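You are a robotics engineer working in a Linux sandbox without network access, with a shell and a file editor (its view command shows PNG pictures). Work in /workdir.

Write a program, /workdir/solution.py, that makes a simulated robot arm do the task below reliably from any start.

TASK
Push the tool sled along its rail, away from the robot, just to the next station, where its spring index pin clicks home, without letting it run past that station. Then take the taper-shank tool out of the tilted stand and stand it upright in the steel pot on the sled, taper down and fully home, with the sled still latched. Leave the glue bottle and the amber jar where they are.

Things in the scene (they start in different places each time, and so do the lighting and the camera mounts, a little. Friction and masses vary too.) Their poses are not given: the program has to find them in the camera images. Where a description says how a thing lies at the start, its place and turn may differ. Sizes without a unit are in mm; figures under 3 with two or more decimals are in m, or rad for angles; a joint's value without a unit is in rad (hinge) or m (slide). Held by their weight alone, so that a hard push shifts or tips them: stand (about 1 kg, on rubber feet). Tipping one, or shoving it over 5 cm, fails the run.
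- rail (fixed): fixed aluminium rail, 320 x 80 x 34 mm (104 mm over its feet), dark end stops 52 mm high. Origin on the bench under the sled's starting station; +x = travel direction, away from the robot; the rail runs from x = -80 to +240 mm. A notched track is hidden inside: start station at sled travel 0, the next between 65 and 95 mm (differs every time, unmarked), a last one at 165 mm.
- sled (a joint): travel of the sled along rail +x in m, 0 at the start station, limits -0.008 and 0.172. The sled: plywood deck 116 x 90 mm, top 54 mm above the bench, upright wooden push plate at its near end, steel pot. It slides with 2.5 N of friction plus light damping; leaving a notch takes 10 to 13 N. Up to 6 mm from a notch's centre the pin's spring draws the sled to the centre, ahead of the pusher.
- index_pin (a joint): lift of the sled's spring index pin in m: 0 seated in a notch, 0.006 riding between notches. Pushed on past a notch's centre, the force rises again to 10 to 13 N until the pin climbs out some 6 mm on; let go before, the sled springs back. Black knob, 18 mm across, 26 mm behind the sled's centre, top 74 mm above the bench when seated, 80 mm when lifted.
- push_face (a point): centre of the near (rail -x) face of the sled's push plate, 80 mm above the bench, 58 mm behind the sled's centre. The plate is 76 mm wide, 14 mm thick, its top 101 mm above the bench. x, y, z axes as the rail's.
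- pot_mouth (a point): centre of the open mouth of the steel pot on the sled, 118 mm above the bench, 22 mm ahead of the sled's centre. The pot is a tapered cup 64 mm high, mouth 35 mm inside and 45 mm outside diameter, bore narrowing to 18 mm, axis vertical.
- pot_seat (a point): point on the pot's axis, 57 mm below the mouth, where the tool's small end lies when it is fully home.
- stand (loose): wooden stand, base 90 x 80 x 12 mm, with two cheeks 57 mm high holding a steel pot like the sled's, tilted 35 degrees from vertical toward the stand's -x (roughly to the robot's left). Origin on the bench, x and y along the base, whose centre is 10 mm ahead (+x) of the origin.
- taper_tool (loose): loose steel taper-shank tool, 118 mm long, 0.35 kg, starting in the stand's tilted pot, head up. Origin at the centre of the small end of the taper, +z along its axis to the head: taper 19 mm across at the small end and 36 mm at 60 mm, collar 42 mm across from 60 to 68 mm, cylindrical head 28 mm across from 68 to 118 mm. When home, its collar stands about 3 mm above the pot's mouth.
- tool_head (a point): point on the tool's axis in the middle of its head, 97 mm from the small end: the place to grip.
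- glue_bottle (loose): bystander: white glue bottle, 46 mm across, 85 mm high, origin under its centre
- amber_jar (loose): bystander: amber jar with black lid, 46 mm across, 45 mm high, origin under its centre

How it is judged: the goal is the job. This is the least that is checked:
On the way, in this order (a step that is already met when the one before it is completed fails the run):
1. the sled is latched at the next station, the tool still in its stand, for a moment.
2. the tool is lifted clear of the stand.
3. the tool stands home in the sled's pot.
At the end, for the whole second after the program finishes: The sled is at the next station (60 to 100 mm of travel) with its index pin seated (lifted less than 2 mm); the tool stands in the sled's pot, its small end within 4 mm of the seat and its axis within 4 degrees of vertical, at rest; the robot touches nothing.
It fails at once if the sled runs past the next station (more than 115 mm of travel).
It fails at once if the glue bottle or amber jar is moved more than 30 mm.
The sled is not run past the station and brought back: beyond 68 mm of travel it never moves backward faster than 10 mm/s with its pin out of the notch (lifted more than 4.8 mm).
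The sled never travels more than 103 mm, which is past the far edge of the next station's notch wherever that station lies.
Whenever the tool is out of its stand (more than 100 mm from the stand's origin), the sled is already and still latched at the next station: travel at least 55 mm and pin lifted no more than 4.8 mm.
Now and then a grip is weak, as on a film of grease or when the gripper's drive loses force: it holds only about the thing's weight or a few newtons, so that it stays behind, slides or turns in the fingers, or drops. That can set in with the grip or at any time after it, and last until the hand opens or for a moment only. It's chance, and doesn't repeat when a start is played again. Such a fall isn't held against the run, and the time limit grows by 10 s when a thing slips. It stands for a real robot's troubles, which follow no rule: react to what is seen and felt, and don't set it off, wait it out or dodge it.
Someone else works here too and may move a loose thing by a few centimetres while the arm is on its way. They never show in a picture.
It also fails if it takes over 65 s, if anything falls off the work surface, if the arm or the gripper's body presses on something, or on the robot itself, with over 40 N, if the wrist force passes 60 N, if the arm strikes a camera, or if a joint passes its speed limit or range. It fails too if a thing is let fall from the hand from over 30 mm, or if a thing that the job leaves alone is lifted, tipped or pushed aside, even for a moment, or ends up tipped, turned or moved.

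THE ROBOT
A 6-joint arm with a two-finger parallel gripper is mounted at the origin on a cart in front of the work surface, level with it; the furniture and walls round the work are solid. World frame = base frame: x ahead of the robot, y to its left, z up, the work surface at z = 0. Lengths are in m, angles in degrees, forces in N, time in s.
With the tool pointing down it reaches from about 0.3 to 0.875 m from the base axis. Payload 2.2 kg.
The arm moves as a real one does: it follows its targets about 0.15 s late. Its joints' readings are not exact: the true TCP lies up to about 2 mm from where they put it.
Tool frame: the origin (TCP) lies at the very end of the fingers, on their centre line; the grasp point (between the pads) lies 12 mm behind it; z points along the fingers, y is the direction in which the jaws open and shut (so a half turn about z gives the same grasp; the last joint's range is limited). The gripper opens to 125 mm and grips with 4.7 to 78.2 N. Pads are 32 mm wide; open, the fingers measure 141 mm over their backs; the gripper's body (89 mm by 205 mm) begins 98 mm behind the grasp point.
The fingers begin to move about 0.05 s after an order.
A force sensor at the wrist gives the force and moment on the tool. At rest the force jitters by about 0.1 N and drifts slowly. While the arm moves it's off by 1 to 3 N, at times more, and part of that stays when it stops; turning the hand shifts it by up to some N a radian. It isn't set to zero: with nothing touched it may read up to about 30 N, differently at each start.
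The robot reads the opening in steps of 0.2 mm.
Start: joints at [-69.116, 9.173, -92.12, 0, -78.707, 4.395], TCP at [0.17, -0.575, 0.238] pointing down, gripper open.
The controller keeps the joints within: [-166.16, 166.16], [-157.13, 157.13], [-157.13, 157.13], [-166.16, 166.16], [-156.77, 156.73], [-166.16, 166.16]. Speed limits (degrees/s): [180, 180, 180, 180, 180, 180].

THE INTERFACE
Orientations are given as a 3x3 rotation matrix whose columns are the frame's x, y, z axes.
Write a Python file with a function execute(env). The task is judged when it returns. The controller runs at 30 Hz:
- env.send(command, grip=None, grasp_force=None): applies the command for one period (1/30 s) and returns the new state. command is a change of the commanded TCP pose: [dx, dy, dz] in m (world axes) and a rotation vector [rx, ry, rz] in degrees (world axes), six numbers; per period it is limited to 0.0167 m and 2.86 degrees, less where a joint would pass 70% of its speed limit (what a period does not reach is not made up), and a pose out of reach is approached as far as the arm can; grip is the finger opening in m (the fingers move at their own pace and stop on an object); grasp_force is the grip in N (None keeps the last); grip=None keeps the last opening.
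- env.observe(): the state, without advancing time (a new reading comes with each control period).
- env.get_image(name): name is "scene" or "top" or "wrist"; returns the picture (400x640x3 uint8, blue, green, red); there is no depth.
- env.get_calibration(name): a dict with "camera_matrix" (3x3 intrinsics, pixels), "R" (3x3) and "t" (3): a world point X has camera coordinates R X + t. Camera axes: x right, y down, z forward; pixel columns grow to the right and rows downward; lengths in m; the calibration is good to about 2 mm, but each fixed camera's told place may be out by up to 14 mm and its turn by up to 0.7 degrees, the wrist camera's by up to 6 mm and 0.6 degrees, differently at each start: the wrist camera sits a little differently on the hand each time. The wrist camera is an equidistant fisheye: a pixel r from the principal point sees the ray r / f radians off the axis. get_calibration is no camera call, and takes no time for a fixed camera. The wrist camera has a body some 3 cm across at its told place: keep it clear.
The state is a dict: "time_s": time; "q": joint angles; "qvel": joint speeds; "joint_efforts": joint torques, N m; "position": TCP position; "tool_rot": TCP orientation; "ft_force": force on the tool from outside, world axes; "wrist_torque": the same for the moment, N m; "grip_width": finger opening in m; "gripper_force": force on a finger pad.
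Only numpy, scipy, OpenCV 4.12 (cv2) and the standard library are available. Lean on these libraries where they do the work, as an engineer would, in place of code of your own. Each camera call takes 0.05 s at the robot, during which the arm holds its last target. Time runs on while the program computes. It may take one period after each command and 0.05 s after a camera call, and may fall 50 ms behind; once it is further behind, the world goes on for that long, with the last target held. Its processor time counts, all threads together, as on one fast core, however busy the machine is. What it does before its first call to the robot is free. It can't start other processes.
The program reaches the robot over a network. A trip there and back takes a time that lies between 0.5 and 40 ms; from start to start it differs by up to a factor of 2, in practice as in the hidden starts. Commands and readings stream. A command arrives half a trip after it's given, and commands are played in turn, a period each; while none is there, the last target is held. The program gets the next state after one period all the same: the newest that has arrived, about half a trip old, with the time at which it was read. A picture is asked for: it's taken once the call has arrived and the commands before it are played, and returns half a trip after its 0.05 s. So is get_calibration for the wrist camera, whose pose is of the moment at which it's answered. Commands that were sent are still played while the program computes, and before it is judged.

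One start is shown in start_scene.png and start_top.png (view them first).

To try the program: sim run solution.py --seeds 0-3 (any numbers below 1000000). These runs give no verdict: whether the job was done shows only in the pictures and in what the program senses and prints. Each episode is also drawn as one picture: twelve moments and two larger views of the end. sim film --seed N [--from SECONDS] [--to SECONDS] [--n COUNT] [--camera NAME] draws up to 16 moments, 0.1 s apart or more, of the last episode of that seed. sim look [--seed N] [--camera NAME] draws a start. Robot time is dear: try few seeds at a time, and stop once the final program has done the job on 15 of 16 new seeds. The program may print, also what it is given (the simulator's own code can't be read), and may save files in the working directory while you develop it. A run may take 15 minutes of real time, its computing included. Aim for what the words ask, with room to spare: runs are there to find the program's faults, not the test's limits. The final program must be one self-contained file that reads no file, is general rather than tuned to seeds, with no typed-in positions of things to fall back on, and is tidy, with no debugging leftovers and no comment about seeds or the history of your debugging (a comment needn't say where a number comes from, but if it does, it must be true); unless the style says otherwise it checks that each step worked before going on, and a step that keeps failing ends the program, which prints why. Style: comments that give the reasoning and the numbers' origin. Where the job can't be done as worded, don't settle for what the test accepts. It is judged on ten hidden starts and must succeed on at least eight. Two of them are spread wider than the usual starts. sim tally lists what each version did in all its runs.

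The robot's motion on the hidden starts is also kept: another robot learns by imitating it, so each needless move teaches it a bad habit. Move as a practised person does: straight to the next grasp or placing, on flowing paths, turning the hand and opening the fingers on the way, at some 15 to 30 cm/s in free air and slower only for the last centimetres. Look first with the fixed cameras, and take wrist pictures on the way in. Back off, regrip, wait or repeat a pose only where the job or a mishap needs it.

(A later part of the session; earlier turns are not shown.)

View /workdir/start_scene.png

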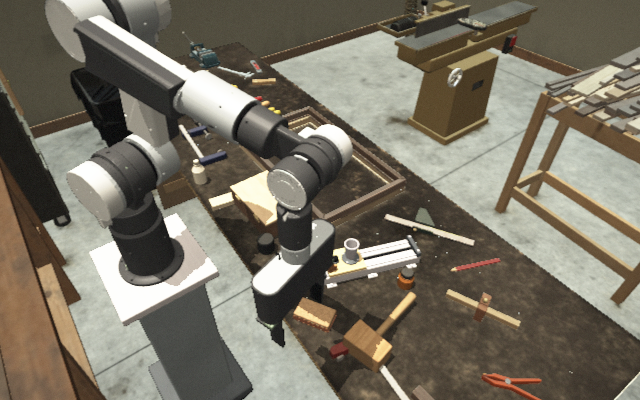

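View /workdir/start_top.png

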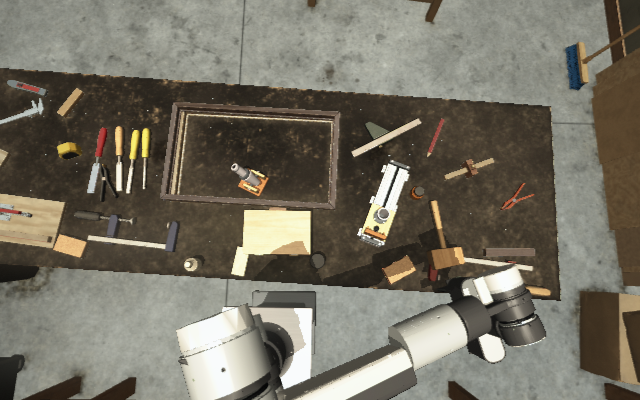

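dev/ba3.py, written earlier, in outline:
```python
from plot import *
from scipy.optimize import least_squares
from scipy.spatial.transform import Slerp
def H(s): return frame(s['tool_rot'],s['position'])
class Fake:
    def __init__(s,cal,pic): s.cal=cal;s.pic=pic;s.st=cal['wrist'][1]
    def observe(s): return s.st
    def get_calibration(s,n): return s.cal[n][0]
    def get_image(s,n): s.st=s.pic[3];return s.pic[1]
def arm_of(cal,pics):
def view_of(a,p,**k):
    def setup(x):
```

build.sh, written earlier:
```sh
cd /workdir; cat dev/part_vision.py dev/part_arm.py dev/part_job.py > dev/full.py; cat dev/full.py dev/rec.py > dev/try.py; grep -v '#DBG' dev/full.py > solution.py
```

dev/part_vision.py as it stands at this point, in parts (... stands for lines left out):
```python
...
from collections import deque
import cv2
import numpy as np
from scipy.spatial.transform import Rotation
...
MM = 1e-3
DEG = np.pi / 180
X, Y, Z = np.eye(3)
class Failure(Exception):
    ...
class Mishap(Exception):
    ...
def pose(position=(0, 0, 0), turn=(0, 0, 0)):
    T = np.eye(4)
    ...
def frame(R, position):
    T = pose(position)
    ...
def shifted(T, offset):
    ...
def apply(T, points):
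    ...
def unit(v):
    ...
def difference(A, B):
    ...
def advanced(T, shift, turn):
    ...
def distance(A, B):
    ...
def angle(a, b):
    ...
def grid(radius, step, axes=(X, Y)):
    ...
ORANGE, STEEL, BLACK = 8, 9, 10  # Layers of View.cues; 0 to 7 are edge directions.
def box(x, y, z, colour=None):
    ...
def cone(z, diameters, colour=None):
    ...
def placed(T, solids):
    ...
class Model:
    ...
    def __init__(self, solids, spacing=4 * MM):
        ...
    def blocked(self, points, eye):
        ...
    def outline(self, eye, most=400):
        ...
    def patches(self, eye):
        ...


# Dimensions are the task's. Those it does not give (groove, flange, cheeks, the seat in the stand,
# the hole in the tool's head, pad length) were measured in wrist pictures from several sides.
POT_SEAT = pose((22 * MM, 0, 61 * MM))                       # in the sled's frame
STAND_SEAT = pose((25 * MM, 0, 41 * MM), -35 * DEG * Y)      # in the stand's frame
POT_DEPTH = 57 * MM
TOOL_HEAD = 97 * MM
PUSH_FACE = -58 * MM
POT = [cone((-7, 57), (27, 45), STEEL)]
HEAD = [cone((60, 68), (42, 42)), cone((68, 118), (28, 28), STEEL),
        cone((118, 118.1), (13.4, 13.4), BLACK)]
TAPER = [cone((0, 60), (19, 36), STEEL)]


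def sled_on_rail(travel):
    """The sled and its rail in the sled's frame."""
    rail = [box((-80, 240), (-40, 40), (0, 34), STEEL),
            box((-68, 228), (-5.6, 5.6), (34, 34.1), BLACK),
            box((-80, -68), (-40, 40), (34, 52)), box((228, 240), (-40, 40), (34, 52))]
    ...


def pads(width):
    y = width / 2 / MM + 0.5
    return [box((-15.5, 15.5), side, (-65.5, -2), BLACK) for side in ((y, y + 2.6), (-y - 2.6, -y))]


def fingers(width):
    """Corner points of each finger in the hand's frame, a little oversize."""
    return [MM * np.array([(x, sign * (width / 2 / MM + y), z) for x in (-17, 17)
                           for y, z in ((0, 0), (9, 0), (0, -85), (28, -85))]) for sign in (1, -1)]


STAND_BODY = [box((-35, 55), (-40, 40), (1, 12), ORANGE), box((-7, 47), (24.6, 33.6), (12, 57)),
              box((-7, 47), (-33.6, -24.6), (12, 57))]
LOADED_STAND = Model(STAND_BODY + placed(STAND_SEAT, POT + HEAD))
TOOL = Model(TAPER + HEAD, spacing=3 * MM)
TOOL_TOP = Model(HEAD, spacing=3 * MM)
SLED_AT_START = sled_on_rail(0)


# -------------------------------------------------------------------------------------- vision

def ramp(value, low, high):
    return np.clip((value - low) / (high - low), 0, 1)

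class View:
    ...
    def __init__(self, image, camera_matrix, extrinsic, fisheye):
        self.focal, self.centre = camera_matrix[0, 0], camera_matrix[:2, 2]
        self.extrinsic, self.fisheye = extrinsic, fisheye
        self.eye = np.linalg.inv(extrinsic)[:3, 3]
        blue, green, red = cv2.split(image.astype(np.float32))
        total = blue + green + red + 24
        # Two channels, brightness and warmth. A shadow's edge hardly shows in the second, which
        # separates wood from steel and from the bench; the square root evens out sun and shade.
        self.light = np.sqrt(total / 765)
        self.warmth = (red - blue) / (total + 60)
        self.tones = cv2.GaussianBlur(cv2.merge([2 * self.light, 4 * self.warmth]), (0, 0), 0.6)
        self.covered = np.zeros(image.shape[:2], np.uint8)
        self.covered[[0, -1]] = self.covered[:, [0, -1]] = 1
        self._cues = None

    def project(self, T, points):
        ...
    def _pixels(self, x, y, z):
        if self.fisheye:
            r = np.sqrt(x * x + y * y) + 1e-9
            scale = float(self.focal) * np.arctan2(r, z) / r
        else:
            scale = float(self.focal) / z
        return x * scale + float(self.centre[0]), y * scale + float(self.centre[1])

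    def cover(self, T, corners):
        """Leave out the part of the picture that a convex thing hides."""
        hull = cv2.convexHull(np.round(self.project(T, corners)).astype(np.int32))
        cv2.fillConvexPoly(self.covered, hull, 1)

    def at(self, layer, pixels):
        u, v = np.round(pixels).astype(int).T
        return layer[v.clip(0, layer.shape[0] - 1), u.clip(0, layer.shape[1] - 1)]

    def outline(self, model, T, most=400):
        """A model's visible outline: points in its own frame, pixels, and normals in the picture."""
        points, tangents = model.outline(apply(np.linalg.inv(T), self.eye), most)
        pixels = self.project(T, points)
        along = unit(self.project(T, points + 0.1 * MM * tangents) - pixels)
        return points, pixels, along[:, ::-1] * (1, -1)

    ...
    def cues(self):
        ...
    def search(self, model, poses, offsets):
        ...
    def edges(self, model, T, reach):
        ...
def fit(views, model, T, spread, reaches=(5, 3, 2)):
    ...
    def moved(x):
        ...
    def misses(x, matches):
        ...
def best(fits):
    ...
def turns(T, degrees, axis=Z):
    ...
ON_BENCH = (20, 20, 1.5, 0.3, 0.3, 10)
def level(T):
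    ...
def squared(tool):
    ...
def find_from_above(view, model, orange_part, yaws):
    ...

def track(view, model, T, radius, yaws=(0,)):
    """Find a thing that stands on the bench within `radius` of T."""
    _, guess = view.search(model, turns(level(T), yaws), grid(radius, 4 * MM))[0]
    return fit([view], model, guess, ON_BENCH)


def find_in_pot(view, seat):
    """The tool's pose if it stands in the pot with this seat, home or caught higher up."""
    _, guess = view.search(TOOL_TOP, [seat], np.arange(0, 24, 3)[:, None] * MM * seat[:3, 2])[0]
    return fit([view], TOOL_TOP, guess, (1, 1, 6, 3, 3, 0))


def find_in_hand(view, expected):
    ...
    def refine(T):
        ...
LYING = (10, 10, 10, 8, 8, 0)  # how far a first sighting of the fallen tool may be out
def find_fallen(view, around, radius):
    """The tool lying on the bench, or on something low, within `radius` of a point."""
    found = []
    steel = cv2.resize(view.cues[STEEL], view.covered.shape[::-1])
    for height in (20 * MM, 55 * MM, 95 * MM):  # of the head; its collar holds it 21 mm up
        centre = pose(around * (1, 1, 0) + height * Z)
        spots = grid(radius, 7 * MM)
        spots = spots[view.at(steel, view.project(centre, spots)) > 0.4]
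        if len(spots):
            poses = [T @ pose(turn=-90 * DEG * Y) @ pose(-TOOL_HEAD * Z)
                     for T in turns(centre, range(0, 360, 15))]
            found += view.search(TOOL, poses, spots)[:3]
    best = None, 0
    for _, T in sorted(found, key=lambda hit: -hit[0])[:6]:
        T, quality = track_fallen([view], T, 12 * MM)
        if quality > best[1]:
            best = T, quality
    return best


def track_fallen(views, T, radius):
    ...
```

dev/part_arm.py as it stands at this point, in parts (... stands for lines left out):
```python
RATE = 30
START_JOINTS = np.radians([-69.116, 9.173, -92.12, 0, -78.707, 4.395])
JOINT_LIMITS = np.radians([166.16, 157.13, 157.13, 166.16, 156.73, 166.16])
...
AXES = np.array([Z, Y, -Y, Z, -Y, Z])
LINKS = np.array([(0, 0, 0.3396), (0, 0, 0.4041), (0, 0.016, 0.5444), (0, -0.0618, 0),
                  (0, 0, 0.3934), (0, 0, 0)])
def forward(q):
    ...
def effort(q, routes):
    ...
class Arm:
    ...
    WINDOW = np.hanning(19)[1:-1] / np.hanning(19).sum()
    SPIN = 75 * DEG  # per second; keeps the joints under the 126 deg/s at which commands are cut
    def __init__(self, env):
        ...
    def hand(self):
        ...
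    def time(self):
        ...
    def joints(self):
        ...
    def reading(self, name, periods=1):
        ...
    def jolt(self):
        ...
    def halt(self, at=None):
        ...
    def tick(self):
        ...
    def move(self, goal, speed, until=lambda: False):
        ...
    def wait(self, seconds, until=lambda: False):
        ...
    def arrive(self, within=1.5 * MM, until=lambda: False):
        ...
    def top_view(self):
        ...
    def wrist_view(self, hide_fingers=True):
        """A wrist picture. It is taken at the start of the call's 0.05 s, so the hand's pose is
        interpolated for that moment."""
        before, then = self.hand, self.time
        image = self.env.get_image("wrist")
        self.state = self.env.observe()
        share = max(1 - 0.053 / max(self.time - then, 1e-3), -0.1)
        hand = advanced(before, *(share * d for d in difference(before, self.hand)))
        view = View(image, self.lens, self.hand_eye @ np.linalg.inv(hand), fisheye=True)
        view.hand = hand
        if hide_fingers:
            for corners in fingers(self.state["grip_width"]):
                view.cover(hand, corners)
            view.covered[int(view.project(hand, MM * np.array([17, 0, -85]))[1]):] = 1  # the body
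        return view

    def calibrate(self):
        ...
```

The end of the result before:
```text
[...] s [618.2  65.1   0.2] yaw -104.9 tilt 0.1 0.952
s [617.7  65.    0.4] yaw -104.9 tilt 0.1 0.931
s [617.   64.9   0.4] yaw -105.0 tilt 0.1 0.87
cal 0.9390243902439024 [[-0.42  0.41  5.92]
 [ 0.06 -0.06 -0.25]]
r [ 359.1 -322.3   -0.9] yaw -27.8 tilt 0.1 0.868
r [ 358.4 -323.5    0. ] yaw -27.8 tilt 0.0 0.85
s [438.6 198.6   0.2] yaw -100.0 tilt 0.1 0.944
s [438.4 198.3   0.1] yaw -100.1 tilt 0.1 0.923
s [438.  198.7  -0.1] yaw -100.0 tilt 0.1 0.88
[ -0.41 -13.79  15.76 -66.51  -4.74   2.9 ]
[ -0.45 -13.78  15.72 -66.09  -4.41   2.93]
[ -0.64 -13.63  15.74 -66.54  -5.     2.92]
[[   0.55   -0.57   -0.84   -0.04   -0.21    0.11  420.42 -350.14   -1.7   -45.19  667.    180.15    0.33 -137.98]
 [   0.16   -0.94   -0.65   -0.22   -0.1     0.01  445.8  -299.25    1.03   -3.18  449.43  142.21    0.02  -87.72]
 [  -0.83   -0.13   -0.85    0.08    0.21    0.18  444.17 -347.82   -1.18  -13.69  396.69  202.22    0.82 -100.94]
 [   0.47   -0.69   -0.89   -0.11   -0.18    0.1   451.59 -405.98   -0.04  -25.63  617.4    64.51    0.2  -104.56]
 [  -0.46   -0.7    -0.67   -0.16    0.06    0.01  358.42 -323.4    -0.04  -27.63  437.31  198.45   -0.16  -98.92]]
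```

```bash
cd /workdir; python3 - <<'E'
s=open('dev/part_vision.py').read()
s=s.replace('''HEAD = [cone((60, 68), (42, 42)), cone((68, 118), (28, 28), STEEL),
        cone((118, 118.1), (13.4, 13.4), BLACK)]
TAPER = [cone((0, 60), (19, 36), STEEL)]
''','''# Only silhouettes are matched, so rims and marks are added as thin discs, and the head is split
# at the two edges of its dark groove.
HEAD = [cone((60, 68), (42, 42)), cone((68, 68.1), (41.5, 41.5)), cone((68, 106.8), (28, 28), STEEL),
        cone((106.8, 109.2), (28, 28)), cone((109.2, 118), (28, 28)),
        cone((118, 118.1), (27.5, 27.5)), cone((118, 118.2), (13.4, 13.4), BLACK)]
TAPER = [cone((0, 60), (19, 36), STEEL), cone((-0.1, 0), (18.5, 18.5))]
''')
s=s.replace('''def fingers(width):
    """Corner points of each finger in the hand's frame, a little oversize."""
    return [MM * np.array([(x, sign * (width / 2 / MM + y), z) for x in (-17, 17)
                           for y, z in ((0, 0), (9, 0), (0, -85), (28, -85))]) for sign in (1, -1)]
''','''def fingers(width):
    """The fingers in the hand's frame, a little oversize: wedges that thicken toward the palm."""
    y = width / 2 / MM
    root, tip = (box((-17, 17), (y, y + thickness), (-85, 0))[0] for thickness in (28, 9))
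    finger = [(np.array([root[0], tip[1]]), BLACK)]
    return finger + placed(pose(turn=np.pi * Z), finger)
''')
s=s.replace('''        self._cues = None

''','''        self.screen = None  # (model, pose) of something that hides only what lies behind it
        self._cues = None

''',1)
s=s.replace('''    def cover(self, T, corners):
        """Leave out the part of the picture that a convex thing hides."""
        hull = cv2.convexHull(np.round(self.project(T, corners)).astype(np.int32))
        cv2.fillConvexPoly(self.covered, hull, 1)
''','''    def cover(self, T, solids):
        """Leave out the part of the picture that some solids hide."""
        for rings, _ in solids:
            corners = np.round(self.project(T, np.vstack(rings))).astype(np.int32)
            cv2.fillConvexPoly(self.covered, cv2.convexHull(corners), 1)
        self._cues = None
''')
s=s.replace('''        pixels = self.project(T, points)
        along =''','''        if self.screen:
            screen, to_screen = self.screen[0], np.linalg.inv(self.screen[1])
            free = ~screen.blocked(apply(to_screen @ T, points), apply(to_screen, self.eye)).any(1)
            points, tangents = points[free], tangents[free]
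        pixels = self.project(T, points)
        along =''')
i=s.index('def find_in_pot');j=s.index('LYING =')
s=s[:i]+'''def shows_hole(view, tool):
    """Whether the black hole in the tool's top is there, darker than the face around it."""
    a = np.arange(16) * np.pi / 8
    hole, face = (np.median(view.at(view.light, view.project(
        tool, MM * np.c_[r * np.cos(a), r * np.sin(a), np.full(16, 118)]))) for r in (4, 10.5))
    return hole < 0.88 * face


def find_in_pot(view, seat):
    """The tool's pose if it stands in the pot with this seat, home or caught higher up."""
    _, guess = view.search(TOOL_TOP, [seat], np.arange(0, 24, 2)[:, None] * MM * seat[:3, 2])[0]
    tool, quality = best(fit([view], TOOL_TOP, T, (1, 1, 2, 2, 2, 0), reaches=(4, 3, 2))
                         for T in (seat, guess))
    return tool, quality * shows_hole(view, tool)


def find_in_hand(view, expected):
    """The held tool's pose. Between flat pads it can slide and turn only in their plane.

    Seen nearly end-on, its depth is hard to judge, so the expected pose is only trimmed unless
    another one fits clearly better.
    """
    def refine(T, spread):
        T, quality = fit([view], TOOL, T @ to_head, spread, reaches=(4, 3, 2))
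        return T, quality

    to_head = np.eye(4)
    kept = refine(expected, (0.7, 1, 0.4, 0.3, 0.5, 0))
    to_head = pose(TOOL_HEAD * Z)
    poses = [T @ np.linalg.inv(to_head) for T in turns(expected @ to_head, range(-48, 49, 6), Y)]
    guesses = view.search(TOOL, poses, grid(36 * MM, 3 * MM, view.hand[:3, [0, 2]].T))[:3]
    to_head = np.eye(4)
    return kept, [refine(T, (4, 1, 4, 0.3, 4, 0)) for _, T in guesses]


'''+s[j:]
open('dev/part_vision.py','w').write(s)
s=open('dev/part_arm.py').read()
s=s.replace('''        if hide_fingers:
            for corners in fingers(self.state["grip_width"]):
                view.cover(hand, corners)
            view.covered[int(view.project(hand, MM * np.array([17, 0, -85]))[1]):] = 1  # the body
''','''        if hide_fingers:
            view.cover(hand, fingers(self.state["grip_width"]))
        view.covered[int(view.project(hand, MM * np.array([17, 0, -95]))[1]):] = 1  # the palm
''')
open('dev/part_arm.py','w').write(s)
E
sh dev/build.sh; cat > dev/t_hand.py <<'E'
from ba3 import *
import time
ims=[]
al=pose(.085*Z,np.pi*Y)
for run,t0,t1,phi in((0,10.6,15,20),(4,9,12,0),(3,9.5,9.7,0),(3,12,16.1,0),(3,23,26,67),(2,8.5,14,0),(1,9.5,13,0)):
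    log,pics,cal=load(run);a=arm_of(cal,pics)
    exp=np.linalg.inv(pose(TOOL_HEAD*Z,phi*DEG*Y)@pose(turn=np.pi*Y)@pose(GRASP_POINT*Z))
    for p in pics:
        if t0<p[3]['time_s']<t1:
            v=view_of(a,p,hide_fingers=False);v.screen=Model(fingers(p[3]['grip_width']),1),v.hand
            t=time.process_time();k,o=find_in_hand(v,v.hand@exp);t=time.process_time()-t
            f=lambda r:'%s %.1f q%.2f|'%(((np.linalg.inv(v.hand)@r[0])[:3,3]*1000).round(1),np.degrees(np.arctan2(*(np.linalg.inv(v.hand)@r[0])[[0,2],2]*[1,-1])),r[1])
            print(run,round(p[3]['time_s'],1),f(k),*map(f,o),round(t,3))
            im=cv2.resize(p[1][170:320,290:390],None,fx=3,fy=3,interpolation=cv2.INTER_CUBIC)
            for q in (v.outline(TOOL,best([k]+o)[0])[1]-[289.5,169.5])*3-.5: cv2.circle(im,tuple(np.round(q).astype(int)),1,(0,255,0),-1)
            ims.append(im)
while len(ims)%6: ims.append(ims[0]*0)
cv2.imwrite('dev/m.png',np.vstack([np.hstack(ims[i:i+6]) for i in range(0,len(ims),6)]))
E
python3 dev/t_hand.py
```

View /workdir/dev/m.png

```text
cal 0.9913793103448276 [[-5.12  1.76 -0.24]
 [ 0.26  0.01 -0.18]]
0 10.6 [-33.2  -0.1  79.2] 20.0 q0.86| [-32.1  -0.5  75.3] 20.4 q0.81| [-26.    0.1  83.4] 15.9 q0.62| [-44.1   0.2  77.2] 25.4 q0.77| 0.035
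0 11.2 [-33.1  -0.1  79.2] 20.0 q0.87| [-32.   -0.4  75.8] 20.2 q0.82| [-24.9  -0.   83.4] 15.4 q0.65| [-46.8   0.   74.2] 27.2 q0.75| 0.035
0 13.0 [-33.2  -0.1  79.2] 20.0 q0.90| [-32.   -0.4  74.8] 20.3 q0.82| [-53.8  -0.5  64.4] 32.3 q0.74| [-24.7  -0.   83.2] 15.4 q0.59| 0.033
0 13.8 [-33.2  -0.1  79.1] 20.0 q0.92| [-32.6  -0.3  76.1] 20.3 q0.84| [-46.1  -0.1  71.8] 27.3 q0.80| [-24.6   0.1  84.1] 15.1 q0.58| 0.033
0 14.4 [-33.3  -0.   79.1] 20.1 q0.89| [-32.9  -0.3  75.1] 20.6 q0.76| [-16.4   0.3  87.4] 10.7 q0.54| [-52.8  -0.3  66.6] 31.4 q0.63| 0.034
0 14.9 [-33.3  -0.1  79.1] 20.0 q0.87| [-32.6  -0.4  75.3] 20.5 q0.78| [-21.9  -0.4  80.3] 14.7 q0.73| [-15.1   0.4  88.9] 9.6 q0.53| 0.033
cal 0.9411764705882353 [[-4.02 -3.87  0.26]
 [ 0.1   0.04 -0.17]]
4 9.2 [ 0.2  0.1 85. ] 0.2 q0.88| [ 0.9 -0.  83.1] 0.3 q0.84| [ 8.9  0.1 85.1] -4.2 q0.75| [-4.7  0.1 82.4] 3.2 q0.68| 0.036
4 11.2 [ 0.1  0.  85. ] 0.2 q0.89| [-80.6   0.5  60.4] 41.9 q0.57| [-51.8   0.4  77.3] 25.1 q0.68| [-61.    0.5  72.4] 30.3 q0.62| 0.036
4 11.9 [ 0.1  0.1 85. ] 0.2 q0.85| [-55.4   0.   69.8] 29.5 q0.71| [-49.7   0.6  77.6] 24.2 q0.62| [-65.5  -0.4  59.3] 36.3 q0.56| 0.036
cal 0.9658119658119658 [[-6.25  1.37  2.  ]
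 [-0.21  0.04  0.1 ]]
3 9.6 [ 0.7  0.  85.1] 0.4 q0.42| [-45.6  -0.4  86.1] 24.4 q0.78| [-22.5  -0.1  93.7] 11.9 q0.54| [-1.8 -0.4 91.2] 3.0 q0.76| 0.036
cal 0.9658119658119658 [[-6.25  1.37  2.  ]
 [-0.21  0.04  0.1 ]]
3 12.4 [ 0.4  0.1 85.1] 0.2 q0.80| [10.2 -0.1 83.4] -4.3 q0.71| [ 3.4 -0.3 81.1] -0.3 q0.56| [-10.    0.3  89.1] 4.3 q0.43| 0.035
3 14.9 [ 0.3  0.2 85.1] 0.3 q0.72| [-44.1  -0.5  69.8] 24.6 q0.63| [-56.2  -0.1  70.3] 30.1 q0.68| [-67.3   0.3  65.8] 36.2 q0.64| 0.035
3 16.0 [ 0.5  0.  85.1] 0.3 q0.70| [ 4.7 -0.2 82.1] -1.2 q0.80| [ 3.7  0.3 89.6] -2.3 q0.84| [-10.9  -0.2  81.8] 6.2 q0.54| 0.035
cal 0.9658119658119658 [[-6.25  1.37  2.  ]
 [-0.21  0.04  0.1 ]]
3 23.4 [-89.4   0.1  25.7] 66.9 q0.78| [-39.8  -0.3  70.6] 31.3 q0.50| [-29.6   0.4  90.2] 23.0 q0.56| [-67.8  -0.5  48.4] 49.0 q0.41| 0.035
3 23.6 [-89.5   0.2  25.7] 66.9 q0.72| [-38.8  -0.4  69.9] 31.1 q0.51| [-28.8   0.4  89.5] 22.7 q0.51| [-91.7   0.4  28.1] 67.7 q0.74| 0.035
3 25.5 [-89.5   0.1  25.7] 66.9 q0.91| [-78.5   0.   44.9] 55.1 q0.47| [-91.    0.3  26.9] 67.6 q0.90| [-91.5  -0.3  12. ] 72.0 q0.84| 0.033
cal 0.983739837398374 [[-1.66  0.3  -1.06]
 [ 0.11 -0.   -0.04]]
2 8.8 [ 0.1  0.  85. ] 0.2 q0.81| [-2.4 -0.4 79.7] 3.1 q0.69| [ 0.7 -0.  83.7] 0.3 q0.73| [ 7.7  0.2 88.8] -4.8 q0.57| 0.032
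2 11.1 [ 0.1  0.  85. ] 0.3 q0.80| [-3.2 -0.5 79. ] 3.7 q0.67| [-24.8  -0.2  81.3] 13.2 q0.52| [-57.5   0.2  71.9] 30.1 q0.72| 0.033
2 11.7 [ 0.1  0.1 85. ] 0.3 q0.76| [-56.2   0.1  71.9] 29.5 q0.70| [-71.2  -0.2  71.3] 35.7 q0.37| [-48.4  -0.4  73.5] 25.7 q0.72| 0.034
2 13.9 [ 0.   0.1 85. ] 0.3 q0.78| [-57.5   0.   70.8] 30.3 q0.68| [-24.3  -0.2  81.4] 12.9 q0.56| [-3.  -0.5 78.9] 3.5 q0.73| 0.035
cal 0.9777777777777777 [[-0.44  0.41  5.93]
 [ 0.05  0.   -0.25]]
1 9.8 [-0.5  0.3 84.9] -0.6 q0.84| [ 7.8  0.1 84.4] -4.8 q0.64| [ 0.7  0.  82.7] -0.7 q0.85| [-73.    0.3  67.8] 35.8 q0.56| 0.037
1 12.2 [-0.7  0.4 84.9] -0.4 q0.83| [-48.4   0.3  71.4] 23.7 q0.72| [-41.8   0.1  78.1] 19.4 q0.48| [-61.9   0.3  68.8] 30.4 q0.64| 0.034
1 12.9 [-0.8  0.3 84.9] -0.5 q0.83| [-45.3  -0.5  69.4] 24.0 q0.73| [-56.    0.   69.8] 28.7 q0.75| [-41.8   0.   77.9] 19.5 q0.50| 0.033
```

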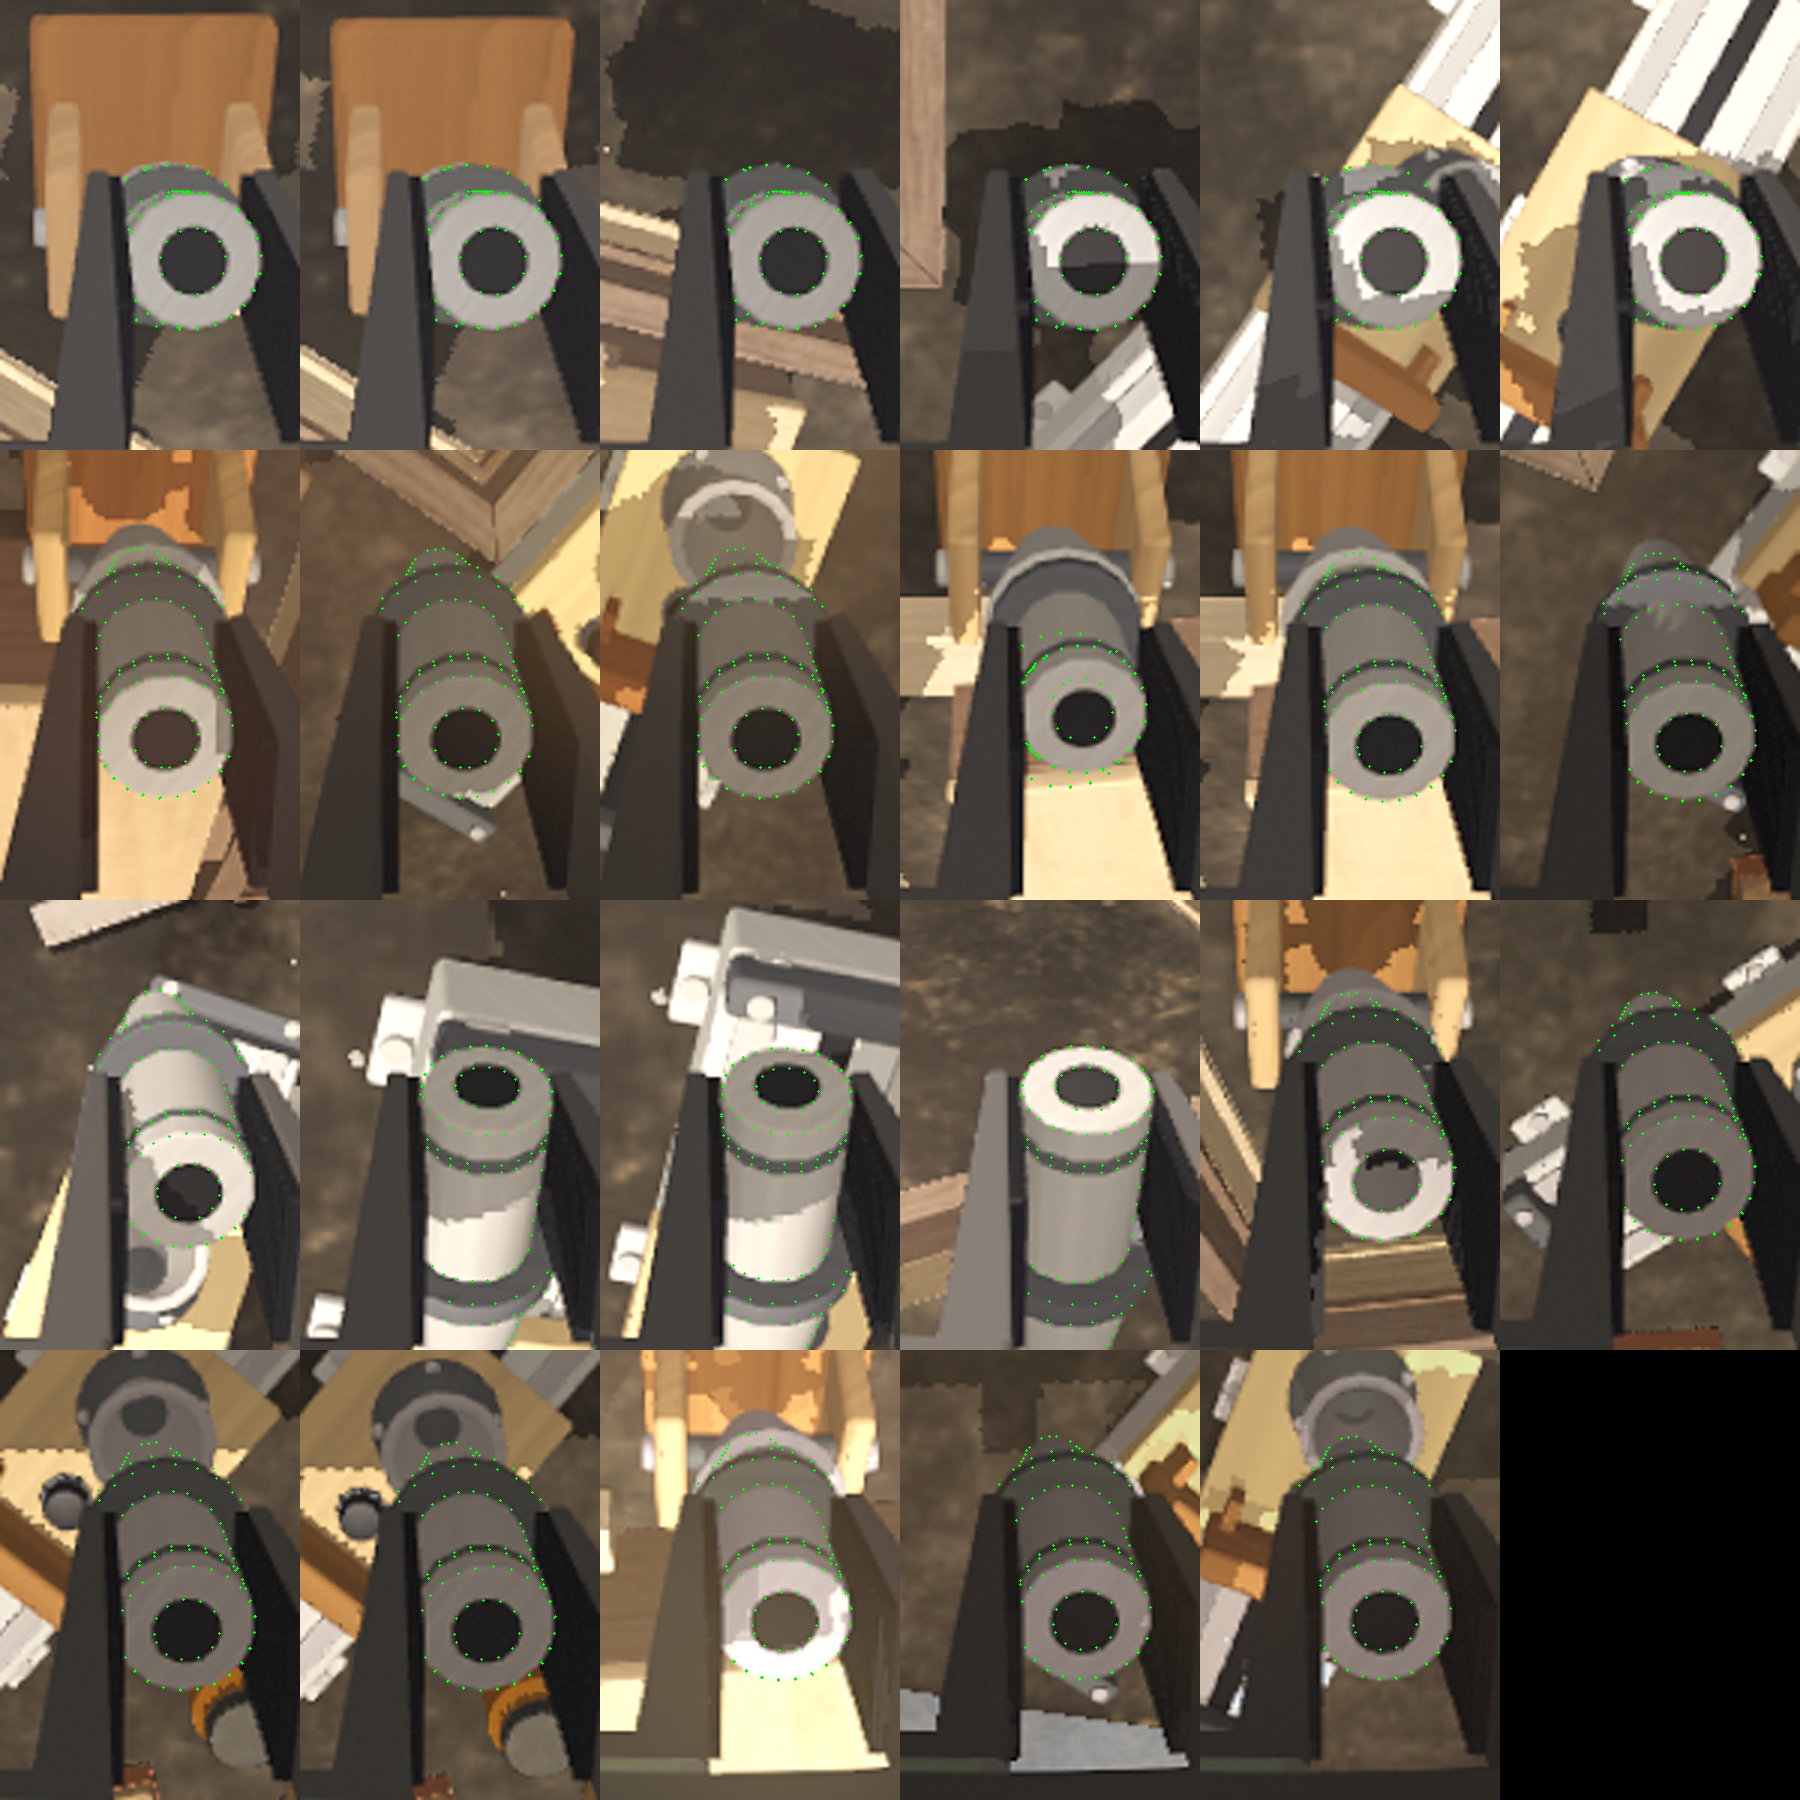

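```bash
cd /workdir; python3 - <<'E'
s=open('dev/part_vision.py').read()
i=s.index('def find_in_hand');j=s.index('LYING =')
s=s[:i]+'''def support(view, model, T):
    """Outline points that lie on an edge, less the number that chance would put there.

    Unlike a share, this does not favour a pose that shows little of the model.
    """
    points, normals, edge, in_view = view.edges(model, T, 2)
    miss = ((view.project(T, points) - edge) * normals).sum(1)
    return np.sum(np.exp(-0.5 * miss ** 2)) - 0.35 * in_view


def find_in_hand(view, expected):
    """The held tool's pose. Between flat pads it can slide and turn only in their plane.

    Seen nearly end-on, its depth is hard to judge, so an expected pose that fits is only trimmed.
    """
    kept = fit([view], TOOL, expected, (0.7, 1, 0.4, 0.3, 0.5, 0), reaches=(3, 2))
    if kept[1] > 0.68:
        return kept
    # It has slipped. Find its top face, then try depths along that line of sight, and turns.
    to_top, from_top = pose(TOOL_LENGTH * Z), pose(-TOOL_LENGTH * Z)
    faces = [T @ from_top for T in turns(expected @ to_top, (-30, 0, 30), Y)]
    _, T = view.search(TOOL_FACE, faces, grid(42 * MM, 2 * MM, view.hand[:3, [0, 2]].T))[0]
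    top = fit([view], TOOL_FACE, T, (3, 1, 3, 0.3, 0.3, 0), reaches=(3, 2))[0] @ to_top
    top[:3, :3] = expected[:3, :3]
    sight = unit(top[:3, 3] - view.eye)
    guesses = [shifted(T, depth * MM * sight) @ from_top
               for T in turns(top, range(-48, 49, 4), Y) for depth in (-8, 0, 8)]
    guesses.sort(key=lambda T: -support(view, TOOL, T))
    fits = [fit([view], TOOL, T, (3, 1, 3, 0.3, 2, 0), reaches=(3, 2, 2)) for T in guesses[:4]]
    return max(fits + [kept], key=lambda result: support(view, TOOL, result[0]))


'''+s[j:]
s=s.replace("TOOL_HEAD = 97 * MM\n","TOOL_HEAD, TOOL_LENGTH = 97 * MM, 118 * MM\n")
s=s.replace("TOOL_TOP = Model(HEAD, spacing=3 * MM)\n","TOOL_TOP = Model(HEAD, spacing=3 * MM)\nTOOL_FACE = Model(HEAD[-2:])\n")
i=s.index('    best = None, 0')
s=s[:i]+'''    found.sort(key=lambda hit: -hit[0])
    return best([track_fallen([view], T, 12 * MM) for _, T in found[:5]] + [(None, 0)])


def track_fallen(view, T, radius):
    """The fallen tool near T. One picture tells its slope poorly, so several slopes are tried."""
    to_collar, from_collar = pose(64 * MM * Z), pose(-64 * MM * Z)
    flat = level(T) @ pose(turn=-90 * DEG * Y)
    flat[:3, 3] = (T @ to_collar)[:3, 3]
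    fits = []
    for sloped in turns(flat, (-20, 0, 20), Y):
        poses = [swung @ from_collar for swung in turns(sloped, (-10, -5, 0, 5, 10), X)]
        _, guess = view.search(TOOL, poses, grid(radius, 4 * MM))[0]
        fits.append(fit([view], TOOL, guess, LYING, reaches=(5, 4, 3, 2)))
    T, quality = max(fits, key=lambda result: support(view, TOOL, result[0]))
    return squared(T), quality
'''
s=s.replace("track_fallen([view], T, 12","track_fallen(view, T, 12")
s=s.replace("    flat = level(T) @ pose(turn=-90 * DEG * Y)\n","    flat = pose(turn=np.arctan2(-T[1, 2], -T[0, 2]) * Z) @ pose(turn=-90 * DEG * Y)\n")
open('dev/part_vision.py','w').write(s)
E
sh dev/build.sh; cat > dev/t_hand.py <<'E'
from ba3 import *
import time
rng=np.random.default_rng(1)
for run,t0,t1,phi in((0,10.6,15,20),(4,9,12,0),(3,9.5,9.7,0),(3,12,16.1,0),(3,23,26,67),(2,8.5,14,0),(1,9.5,13,0)):
    log,pics,cal=load(run);a=arm_of(cal,pics)
    exp=np.linalg.inv(pose(TOOL_HEAD*Z,phi*DEG*Y)@pose(turn=np.pi*Y)@pose(GRASP_POINT*Z))
    for p in pics:
        if t0<p[3]['time_s']<t1:
            v=view_of(a,p,hide_fingers=False);v.screen=Model(fingers(p[3]['grip_width']),1),v.hand
            f=lambda r:'%s %.1f q%.2f|'%(((np.linalg.inv(v.hand)@r[0])[:3,3]*1000).round(1),np.degrees(np.arctan2(*(np.linalg.inv(v.hand)@r[0])[[0,2],2]*[1,-1])),r[1])
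            t=time.process_time();o=[find_in_hand(v,v.hand@exp@pose((.1+sl)*Z,an*DEG*Y)@pose(-.1*Z)) for sl,an in((0,0),(.015,0),(0,-25),(.005,12))];t=time.process_time()-t
            print(run,round(p[3]['time_s'],1),*map(f,o),round(t,3))
E
python3 dev/t_hand.py | grep -v -e ^cal -e '^ \['; cat > dev/t_fall.py <<'E'
from ba3 import *
import time
for run,sl,t0,t1 in((0,(482.3,-412.5,-45.3),17,19),(1,(432,-361,-27.8),15,16),(4,(519.1,-303.2,-4),15,53),(3,(523.1,-368.1,-13.7),18,22)):
    log,pics,cal=load(run);a=arm_of(cal,pics);S=pose((sl[0]*MM,sl[1]*MM,0),sl[2]*DEG*Z)
    for p in pics:
        if t0<p[3]['time_s']<t1:
            v=view_of(a,p);S2,qs=track(v,sled_on_rail(.08),S,.008);T,q=find_in_pot(v,S2@POT_SEAT);t=time.process_time();F,qf=find_fallen(v,v.hand[:3,3],.32);t=time.process_time()-t
            print(run,round(p[3]['time_s'],1),'sled %.2f pot %.2f'%(qs,q),((np.linalg.inv(S2@POT_SEAT)@T)[:3,3]*1000).round(1),round(angle(T[:3,2],Z)/DEG,1),end=' ');dbg('fallen',F,qf,support(v,TOOL,F),t)
E
python3 dev/t_fall.py
```

```text
0 10.6 [-33.2  -0.1  79.2] 20.0 q0.84| [-33.5  -0.   79.9] 20.1 q0.84| [-34.6   0.2  80.5] 20.5 q0.86| [-33.2  -0.2  78.8] 20.1 q0.86| 0.241
0 11.2 [-33.1  -0.1  79.2] 20.0 q0.88| [-33.3  -0.   80.1] 19.9 q0.88| [-34.4   0.2  80.7] 20.3 q0.87| [-32.9  -0.2  78.8] 20.0 q0.87| 0.252
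0 13.0 [-33.2  -0.1  79.2] 20.0 q0.91| [-33.5   0.1  79.9] 20.0 q0.92| [-33.7  -0.1  78.7] 20.4 q0.95| [-33.1  -0.1  78.7] 20.1 q0.91| 0.233
0 13.8 [-33.2  -0.1  79.1] 20.0 q0.94| [-33.8   0.1  80.4] 20.0 q0.94| [-34.2   0.1  80.2] 20.3 q0.94| [-33.4  -0.1  79.2] 20.1 q0.94| 0.234
0 14.4 [-33.3   0.   79.1] 20.1 q0.89| [-34.3   0.2  80.5] 20.3 q0.91| [-35.    0.3  81.2] 20.5 q0.93| [-33.9   0.   79.4] 20.3 q0.90| 0.227
0 14.9 [-33.3  -0.1  79.1] 20.0 q0.87| [-34.1   0.1  80.4] 20.2 q0.91| [-34.1  -0.   79.1] 20.4 q0.91| [-33.5  -0.1  79.1] 20.2 q0.88| 0.232
4 9.2 [ 0.2  0.1 85. ] 0.2 q0.86| [-0.1  0.5 88.1] -0.4 q0.82| [ 0.   0.1 84.4] 0.5 q0.87| [ 0.5  0.2 85.5] -0.1 q0.90| 0.234
4 11.2 [ 0.1  0.  85. ] 0.2 q0.91| [ 0.1  0.  84.8] 0.3 q0.89| [-0.1  0.  84.6] 0.4 q0.90| [-0.9  0.4 89.3] -0.2 q0.82| 0.241
4 11.9 [ 0.1  0.1 85. ] 0.2 q0.84| [ 0.4 -0.1 82.7] 0.6 q0.84| [-0.7  0.1 84.3] 0.8 q0.85| [ 0.3 -0.1 83. ] 0.6 q0.84| 0.236
3 9.6 [-0.4  0.1 98.2] 0.5 q0.90| [-0.5  0.1 98.6] 0.5 q0.89| [ -1.4   0.4 100.6] 0.5 q0.89| [-0.6  0.2 99. ] 0.4 q0.89| 0.323
3 12.4 [ 0.4  0.1 85.1] 0.2 q0.80| [ 0.7  0.2 86.6] -0.2 q0.80| [-0.1  0.3 86.8] 0.1 q0.81| [ 9.8 -0.2 82.7] -3.9 q0.72| 0.244
3 14.9 [ 0.2  0.2 85.1] 0.3 q0.69| [ 5.2  0.2 85.9] -2.3 q0.93| [ 5.   0.2 86.2] -2.3 q0.94| [ 5.7 -0.  84. ] -2.1 q0.92| 0.243
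3 16.0 [ 4.6  0.3 86.9] -2.2 q0.89| [ 4.7  0.2 86.6] -2.1 q0.88| [ 4.3  0.2 86.7] -2.0 q0.91| [ 4.7  0.2 86.3] -2.1 q0.86| 0.316
3 23.4 [-89.4   0.1  25.7] 66.9 q0.77| [-89.6   0.1  24.6] 67.3 q0.78| [-90.9   0.4  25.3] 68.1 q0.82| [-90.7   0.4  27. ] 67.4 q0.75| 0.237
3 23.6 [-89.5   0.1  25.7] 66.9 q0.73| [-85.5  -0.4  26.6] 63.3 q0.67| [-90.4   0.1  23.5] 68.2 q0.79| [-89.6  -0.   23.7] 67.4 q0.70| 0.239
3 25.5 [-89.5   0.1  25.7] 66.9 q0.91| [-89.6   0.   23.3] 67.7 q0.92| [-90.6   0.2  24.1] 68.1 q0.97| [-89.7   0.1  23.5] 67.7 q0.92| 0.232
2 8.8 [ 0.1  0.1 85. ] 0.2 q0.82| [-2.1 -0.9 77.2] 3.6 q0.69| [-0.7  0.1 84.4] 0.9 q0.80| [-2.5 -0.5 79.9] 3.1 q0.70| 0.24
2 11.1 [ 0.1  0.  85. ] 0.3 q0.83| [-0.9  0.3 88.8] -0.1 q0.78| [-1.4  0.5 89. ] 0.2 q0.78| [-0.9  0.4 88.7] -0.1 q0.80| 0.24
2 11.7 [ 0.1  0.1 85. ] 0.3 q0.76| [-1.2  0.3 85.8] 0.8 q0.77| [-1.8  0.3 86. ] 1.1 q0.78| [-3.2 -0.2 82.5] 2.8 q0.77| 0.247
2 13.9 [ 0.   0.1 85. ] 0.3 q0.79| [-2.8 -0.6 79.8] 3.2 q0.74| [-1.4 -0.1 83.6] 1.4 q0.78| [-1.4  0.4 88.3] 0.3 q0.75| 0.244
1 9.8 [-0.4  0.2 84.9] -0.5 q0.81| [ 0.1 -0.  82.1] -0.3 q0.86| [-1.2 -0.  81.8] 0.5 q0.85| [-0.6  0.3 84.1] -0.4 q0.82| 0.244
1 12.2 [-0.7  0.3 84.9] -0.4 q0.78| [-0.4 -0.1 80.6] 0.2 q0.88| [-0.8 -0.1 80.3] 0.5 q0.87| [-0.9  0.3 83.3] -0.1 q0.88| 0.243
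1 12.9 [-0.7  0.2 84.9] -0.4 q0.86| [-0.9  0.1 82.5] 0.1 q0.88| [-0.9 -0.1 80.5] 0.6 q0.85| [-0.2 -0.3 79.3] 0.4 q0.91| 0.255
cal 0.9913793103448276 [[-5.12  1.76 -0.24]
 [ 0.26  0.01 -0.18]]
0 17.3 sled 0.73 pot 0.89 [ 0.2 -0.  -1.1] 0.3 fallen [ 612.7 -442.4   34. ] yaw 43.2 tilt 81.0 0.514 30.756 0.207
cal 0.9777777777777777 [[-0.44  0.41  5.93]
 [ 0.05  0.   -0.25]]
1 15.4 sled 0.70 pot 0.75 [-0.  0. -0.] 0.2 fallen [ 579.2 -361.5    2.1] yaw 61.6 tilt 76.5 0.571 38.12 0.228
cal 0.9411764705882353 [[-4.02 -3.87  0.26]
 [ 0.1   0.04 -0.17]]
4 15.5 sled 0.75 pot 0.00 [-0.3  0.5  2.5] 0.6 fallen [ 597.7 -243.4   40.4] yaw -91.5 tilt 105.2 0.49 16.778 0.201
4 15.9 sled 0.75 pot 0.00 [-0.3  0.3  0.9] 0.4 fallen [ 578.4 -262.    56.1] yaw 2.9 tilt 111.0 0.887 68.645 0.207
4 16.4 sled 0.77 pot 0.00 [0.1 0.7 1. ] 0.4 fallen [ 649.5 -244.7   80. ] yaw -92.8 tilt 112.1 0.473 20.223 0.208
4 17.0 sled 0.62 pot 0.00 [ 0. -0.  0.] 0.0 fallen [ 675.7 -292.2   -7.7] yaw 1.5 tilt 74.9 0.476 18.244 0.206
4 17.8 sled 0.63 pot 0.00 [-0.  0.  0.] 0.0 fallen [ 664.8 -261.4   -6.9] yaw 3.8 tilt 63.9 0.549 23.015 0.207
4 19.3 sled 0.68 pot 0.00 [-0.1  0.1  0.2] 0.5 fallen [ 684.2 -300.7   -0.2] yaw -4.5 tilt 63.5 0.426 17.607 0.228
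4 19.5 sled 0.66 pot 0.00 [-0.   0.1 -0. ] 0.3 fallen [ 685.3 -294.9    0.8] yaw -4.8 tilt 66.7 0.433 7.055 0.21
4 20.6 sled 0.80 pot 0.00 [ 0.2  0.4 -0.3] 1.5 fallen [ 648.7 -247.2   39. ] yaw -91.0 tilt 108.2 0.552 26.177 0.234
4 20.9 sled 0.79 pot 0.00 [ 0.5 -0.  -0.7] 0.5 fallen [ 625.4 -243.1   76. ] yaw -112.7 tilt 106.8 0.479 16.492 0.206
4 21.6 sled 0.64 pot 0.00 [ 0.1  0.2 -0.2] 1.0 fallen [ 656.6 -239.6   27.7] yaw 86.7 tilt 82.0 0.55 23.598 0.207
4 22.1 sled 0.60 pot 0.00 [-0.1 -0.1  0.1] 0.6 fallen [ 658.7 -244.2   -4.6] yaw 86.4 tilt 79.0 0.51 22.578 0.216
4 22.9 sled 0.59 pot 0.00 [0. 0. 0.] 0.0 fallen [ 677.1 -260.4   43.6] yaw -175.9 tilt 109.9 0.469 17.548 0.212
4 24.6 sled 0.62 pot 0.00 [ 0.  -0.1  0. ] 0.7 fallen [ 664.9 -247.2  -10.1] yaw 83.7 tilt 74.8 0.564 32.489 0.222
4 24.7 sled 0.66 pot 0.00 [-0.1  0.   0.1] 0.4 fallen [ 664.6 -247.    -9.3] yaw 83.8 tilt 74.4 0.531 36.519 0.203
4 25.9 sled 0.77 pot 0.00 [ 0.5 -0.1 -0.5] 1.1 fallen [ 656.1 -240.5   35.6] yaw 88.2 tilt 80.4 0.631 46.856 0.217
4 27.4 sled 0.74 pot 0.00 [ 0.2  0.3 -1.2] 2.0 fallen [ 649.8 -251.3   -7.2] yaw 90.8 tilt 69.2 0.473 23.073 0.201
4 29.4 sled 0.78 pot 0.46 [ 0.4 -0.4 -0.8] 0.5 fallen [ 647.9 -366.3   42.5] yaw 84.3 tilt 115.3 0.489 16.505 0.221
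4 29.8 sled 0.80 pot 0.44 [0.  0.2 4.2] 0.5 fallen [ 669.7 -375.6  116.9] yaw 95.4 tilt 104.7 0.51 22.115 0.224
4 31.3 sled 0.77 pot 0.00 [ 0.8 -0.3  1.5] 2.1 fallen [ 687.9 -259.5   35.2] yaw 178.0 tilt 125.5 0.538 36.584 0.22
4 31.3 sled 0.75 pot 0.00 [ 0.9 -0.3  1.5] 2.1 fallen [ 624.9 -351.5   80.5] yaw 67.8 tilt 106.0 0.5 29.65 0.208
4 32.0 sled 0.78 pot 0.00 [ 0.4 -0.1  1.3] 0.3 fallen [ 682.2 -262.9   37. ] yaw 173.5 tilt 120.1 0.531 31.887 0.209
4 32.5 sled 0.79 pot 0.00 [0.4 0.  0.1] 1.5 fallen [ 678.3 -266.7   75.2] yaw 172.7 tilt 117.2 0.524 32.991 0.207
4 35.0 sled 0.81 pot 0.00 [ 0.5 -0.  -0.1] 1.4 fallen [ 678.2 -267.1   75. ] yaw 172.2 tilt 117.1 0.572 28.547 0.206
4 35.2 sled 0.82 pot 0.00 [ 0.6 -0.   0.1] 1.2 fallen [ 678.7 -266.9   73.3] yaw 172.3 tilt 116.9 0.566 28.962 0.214
4 36.1 sled 0.78 pot 0.00 [ 0.5 -0.2  0.1] 1.5 fallen [ 649.  -242.9   66.7] yaw 90.1 tilt 82.8 0.601 41.755 0.21
4 36.5 sled 0.78 pot 0.00 [ 0.4 -0.1  0.2] 1.6 fallen [ 651.5 -242.9   67.5] yaw 87.6 tilt 86.0 0.644 49.526 0.215
4 37.9 sled 0.75 pot 0.00 [ 0.2  0.3 -1.1] 1.7 fallen [ 684.9 -260.8   34.9] yaw 6.3 tilt 72.9 0.5 15.551 0.202
4 38.3 sled 0.76 pot 0.00 [ 0.2  0.3 -0.9] 1.6 fallen [ 683.8 -333.5   48.8] yaw 176.0 tilt 93.0 0.472 18.561 0.192
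4 39.0 sled 0.68 pot 0.00 [ 0.3  0.3 -0.8] 1.0 fallen [ 684.1 -348.6    0.9] yaw -8.7 tilt 72.5 0.48 21.004 0.189
4 39.6 sled 0.67 pot 0.00 [-0.  0.  8.] 0.2 fallen [ 665.2 -246.9  -11.6] yaw 85.3 tilt 78.4 0.51 20.544 0.189
4 40.4 sled 0.58 pot 0.00 [ 0. -0. -0.] 0.0 fallen [ 575.4 -263.9   76.2] yaw 3.2 tilt 114.3 0.915 76.11 0.196
4 44.8 sled 0.65 pot 0.00 [ 0.  -0.1 -0. ] 0.3 fallen [ 667.  -245.8   -1.1] yaw 81.5 tilt 74.9 0.427 31.284 0.202
4 44.9 sled 0.54 pot 0.00 [ 0.1 -0.1  0. ] 0.8 fallen [ 642.6 -246.4   43.3] yaw -81.1 tilt 107.8 0.41 9.47 0.202
4 46.2 sled 0.74 pot 0.00 [ 0.5  0.3 -0.7] 1.1 fallen [ 396.5 -230.3   19. ] yaw -95.0 tilt 100.8 0.581 32.102 0.207
4 47.7 sled 0.70 pot 0.00 [ 0.2  0.2 -1.1] 1.9 fallen [ 683.1 -344.8   22.7] yaw 178.0 tilt 92.7 0.541 26.298 0.196
4 49.8 sled 0.80 pot 0.40 [ 0.3 -0.4 -0.8] 0.7 fallen [ 600.1 -331.2   -2.7] yaw -106.4 tilt 77.5 0.546 24.343 0.209
4 51.3 sled 0.75 pot 0.00 [0.6 0.  1.8] 1.3 fallen [ 389.3 -360.3   43.1] yaw 84.6 tilt 108.5 0.456 15.821 0.224
cal 0.9658119658119658 [[-6.25  1.37  2.  ]
 [-0.21  0.04  0.1 ]]
3 18.7 sled 0.55 pot 0.00 [-0.1  0.3  0.3] 0.7 fallen [ 579.5 -371.9   57.6] yaw 178.3 tilt 82.8 0.892 80.564 0.22
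3 19.1 sled 0.58 pot 0.60 [-0.1  0.4  0.4] 0.7 fallen [ 584.9 -373.1   43.9] yaw 178.8 tilt 78.7 0.905 79.382 0.208
3 19.3 sled 0.55 pot 0.60 [-0.2  0.4  0.3] 0.7 fallen [ 579.8 -371.7   57.3] yaw 178.1 tilt 82.8 0.919 83.065 0.217
3 19.6 sled 0.57 pot 0.00 [-0.1  0.4  0.2] 0.7 fallen [ 579.6 -371.8   57.8] yaw 178.2 tilt 83.0 0.912 82.267 0.226
3 19.6 sled 0.56 pot 0.55 [-0.1  0.4  0.4] 0.7 fallen [ 579.7 -371.8   57.7] yaw 178.2 tilt 82.9 0.912 82.239 0.205
3 20.7 sled 0.71 pot 0.00 [0. 0. 0.] 0.0 fallen [ 687.3 -387.7   22. ] yaw 162.3 tilt 91.8 0.573 28.857 0.213
3 21.6 sled 0.63 pot 0.00 [0. 0. 0.] 0.0 fallen [ 579.5 -372.9   55.7] yaw 178.3 tilt 84.3 0.749 62.737 0.229
```

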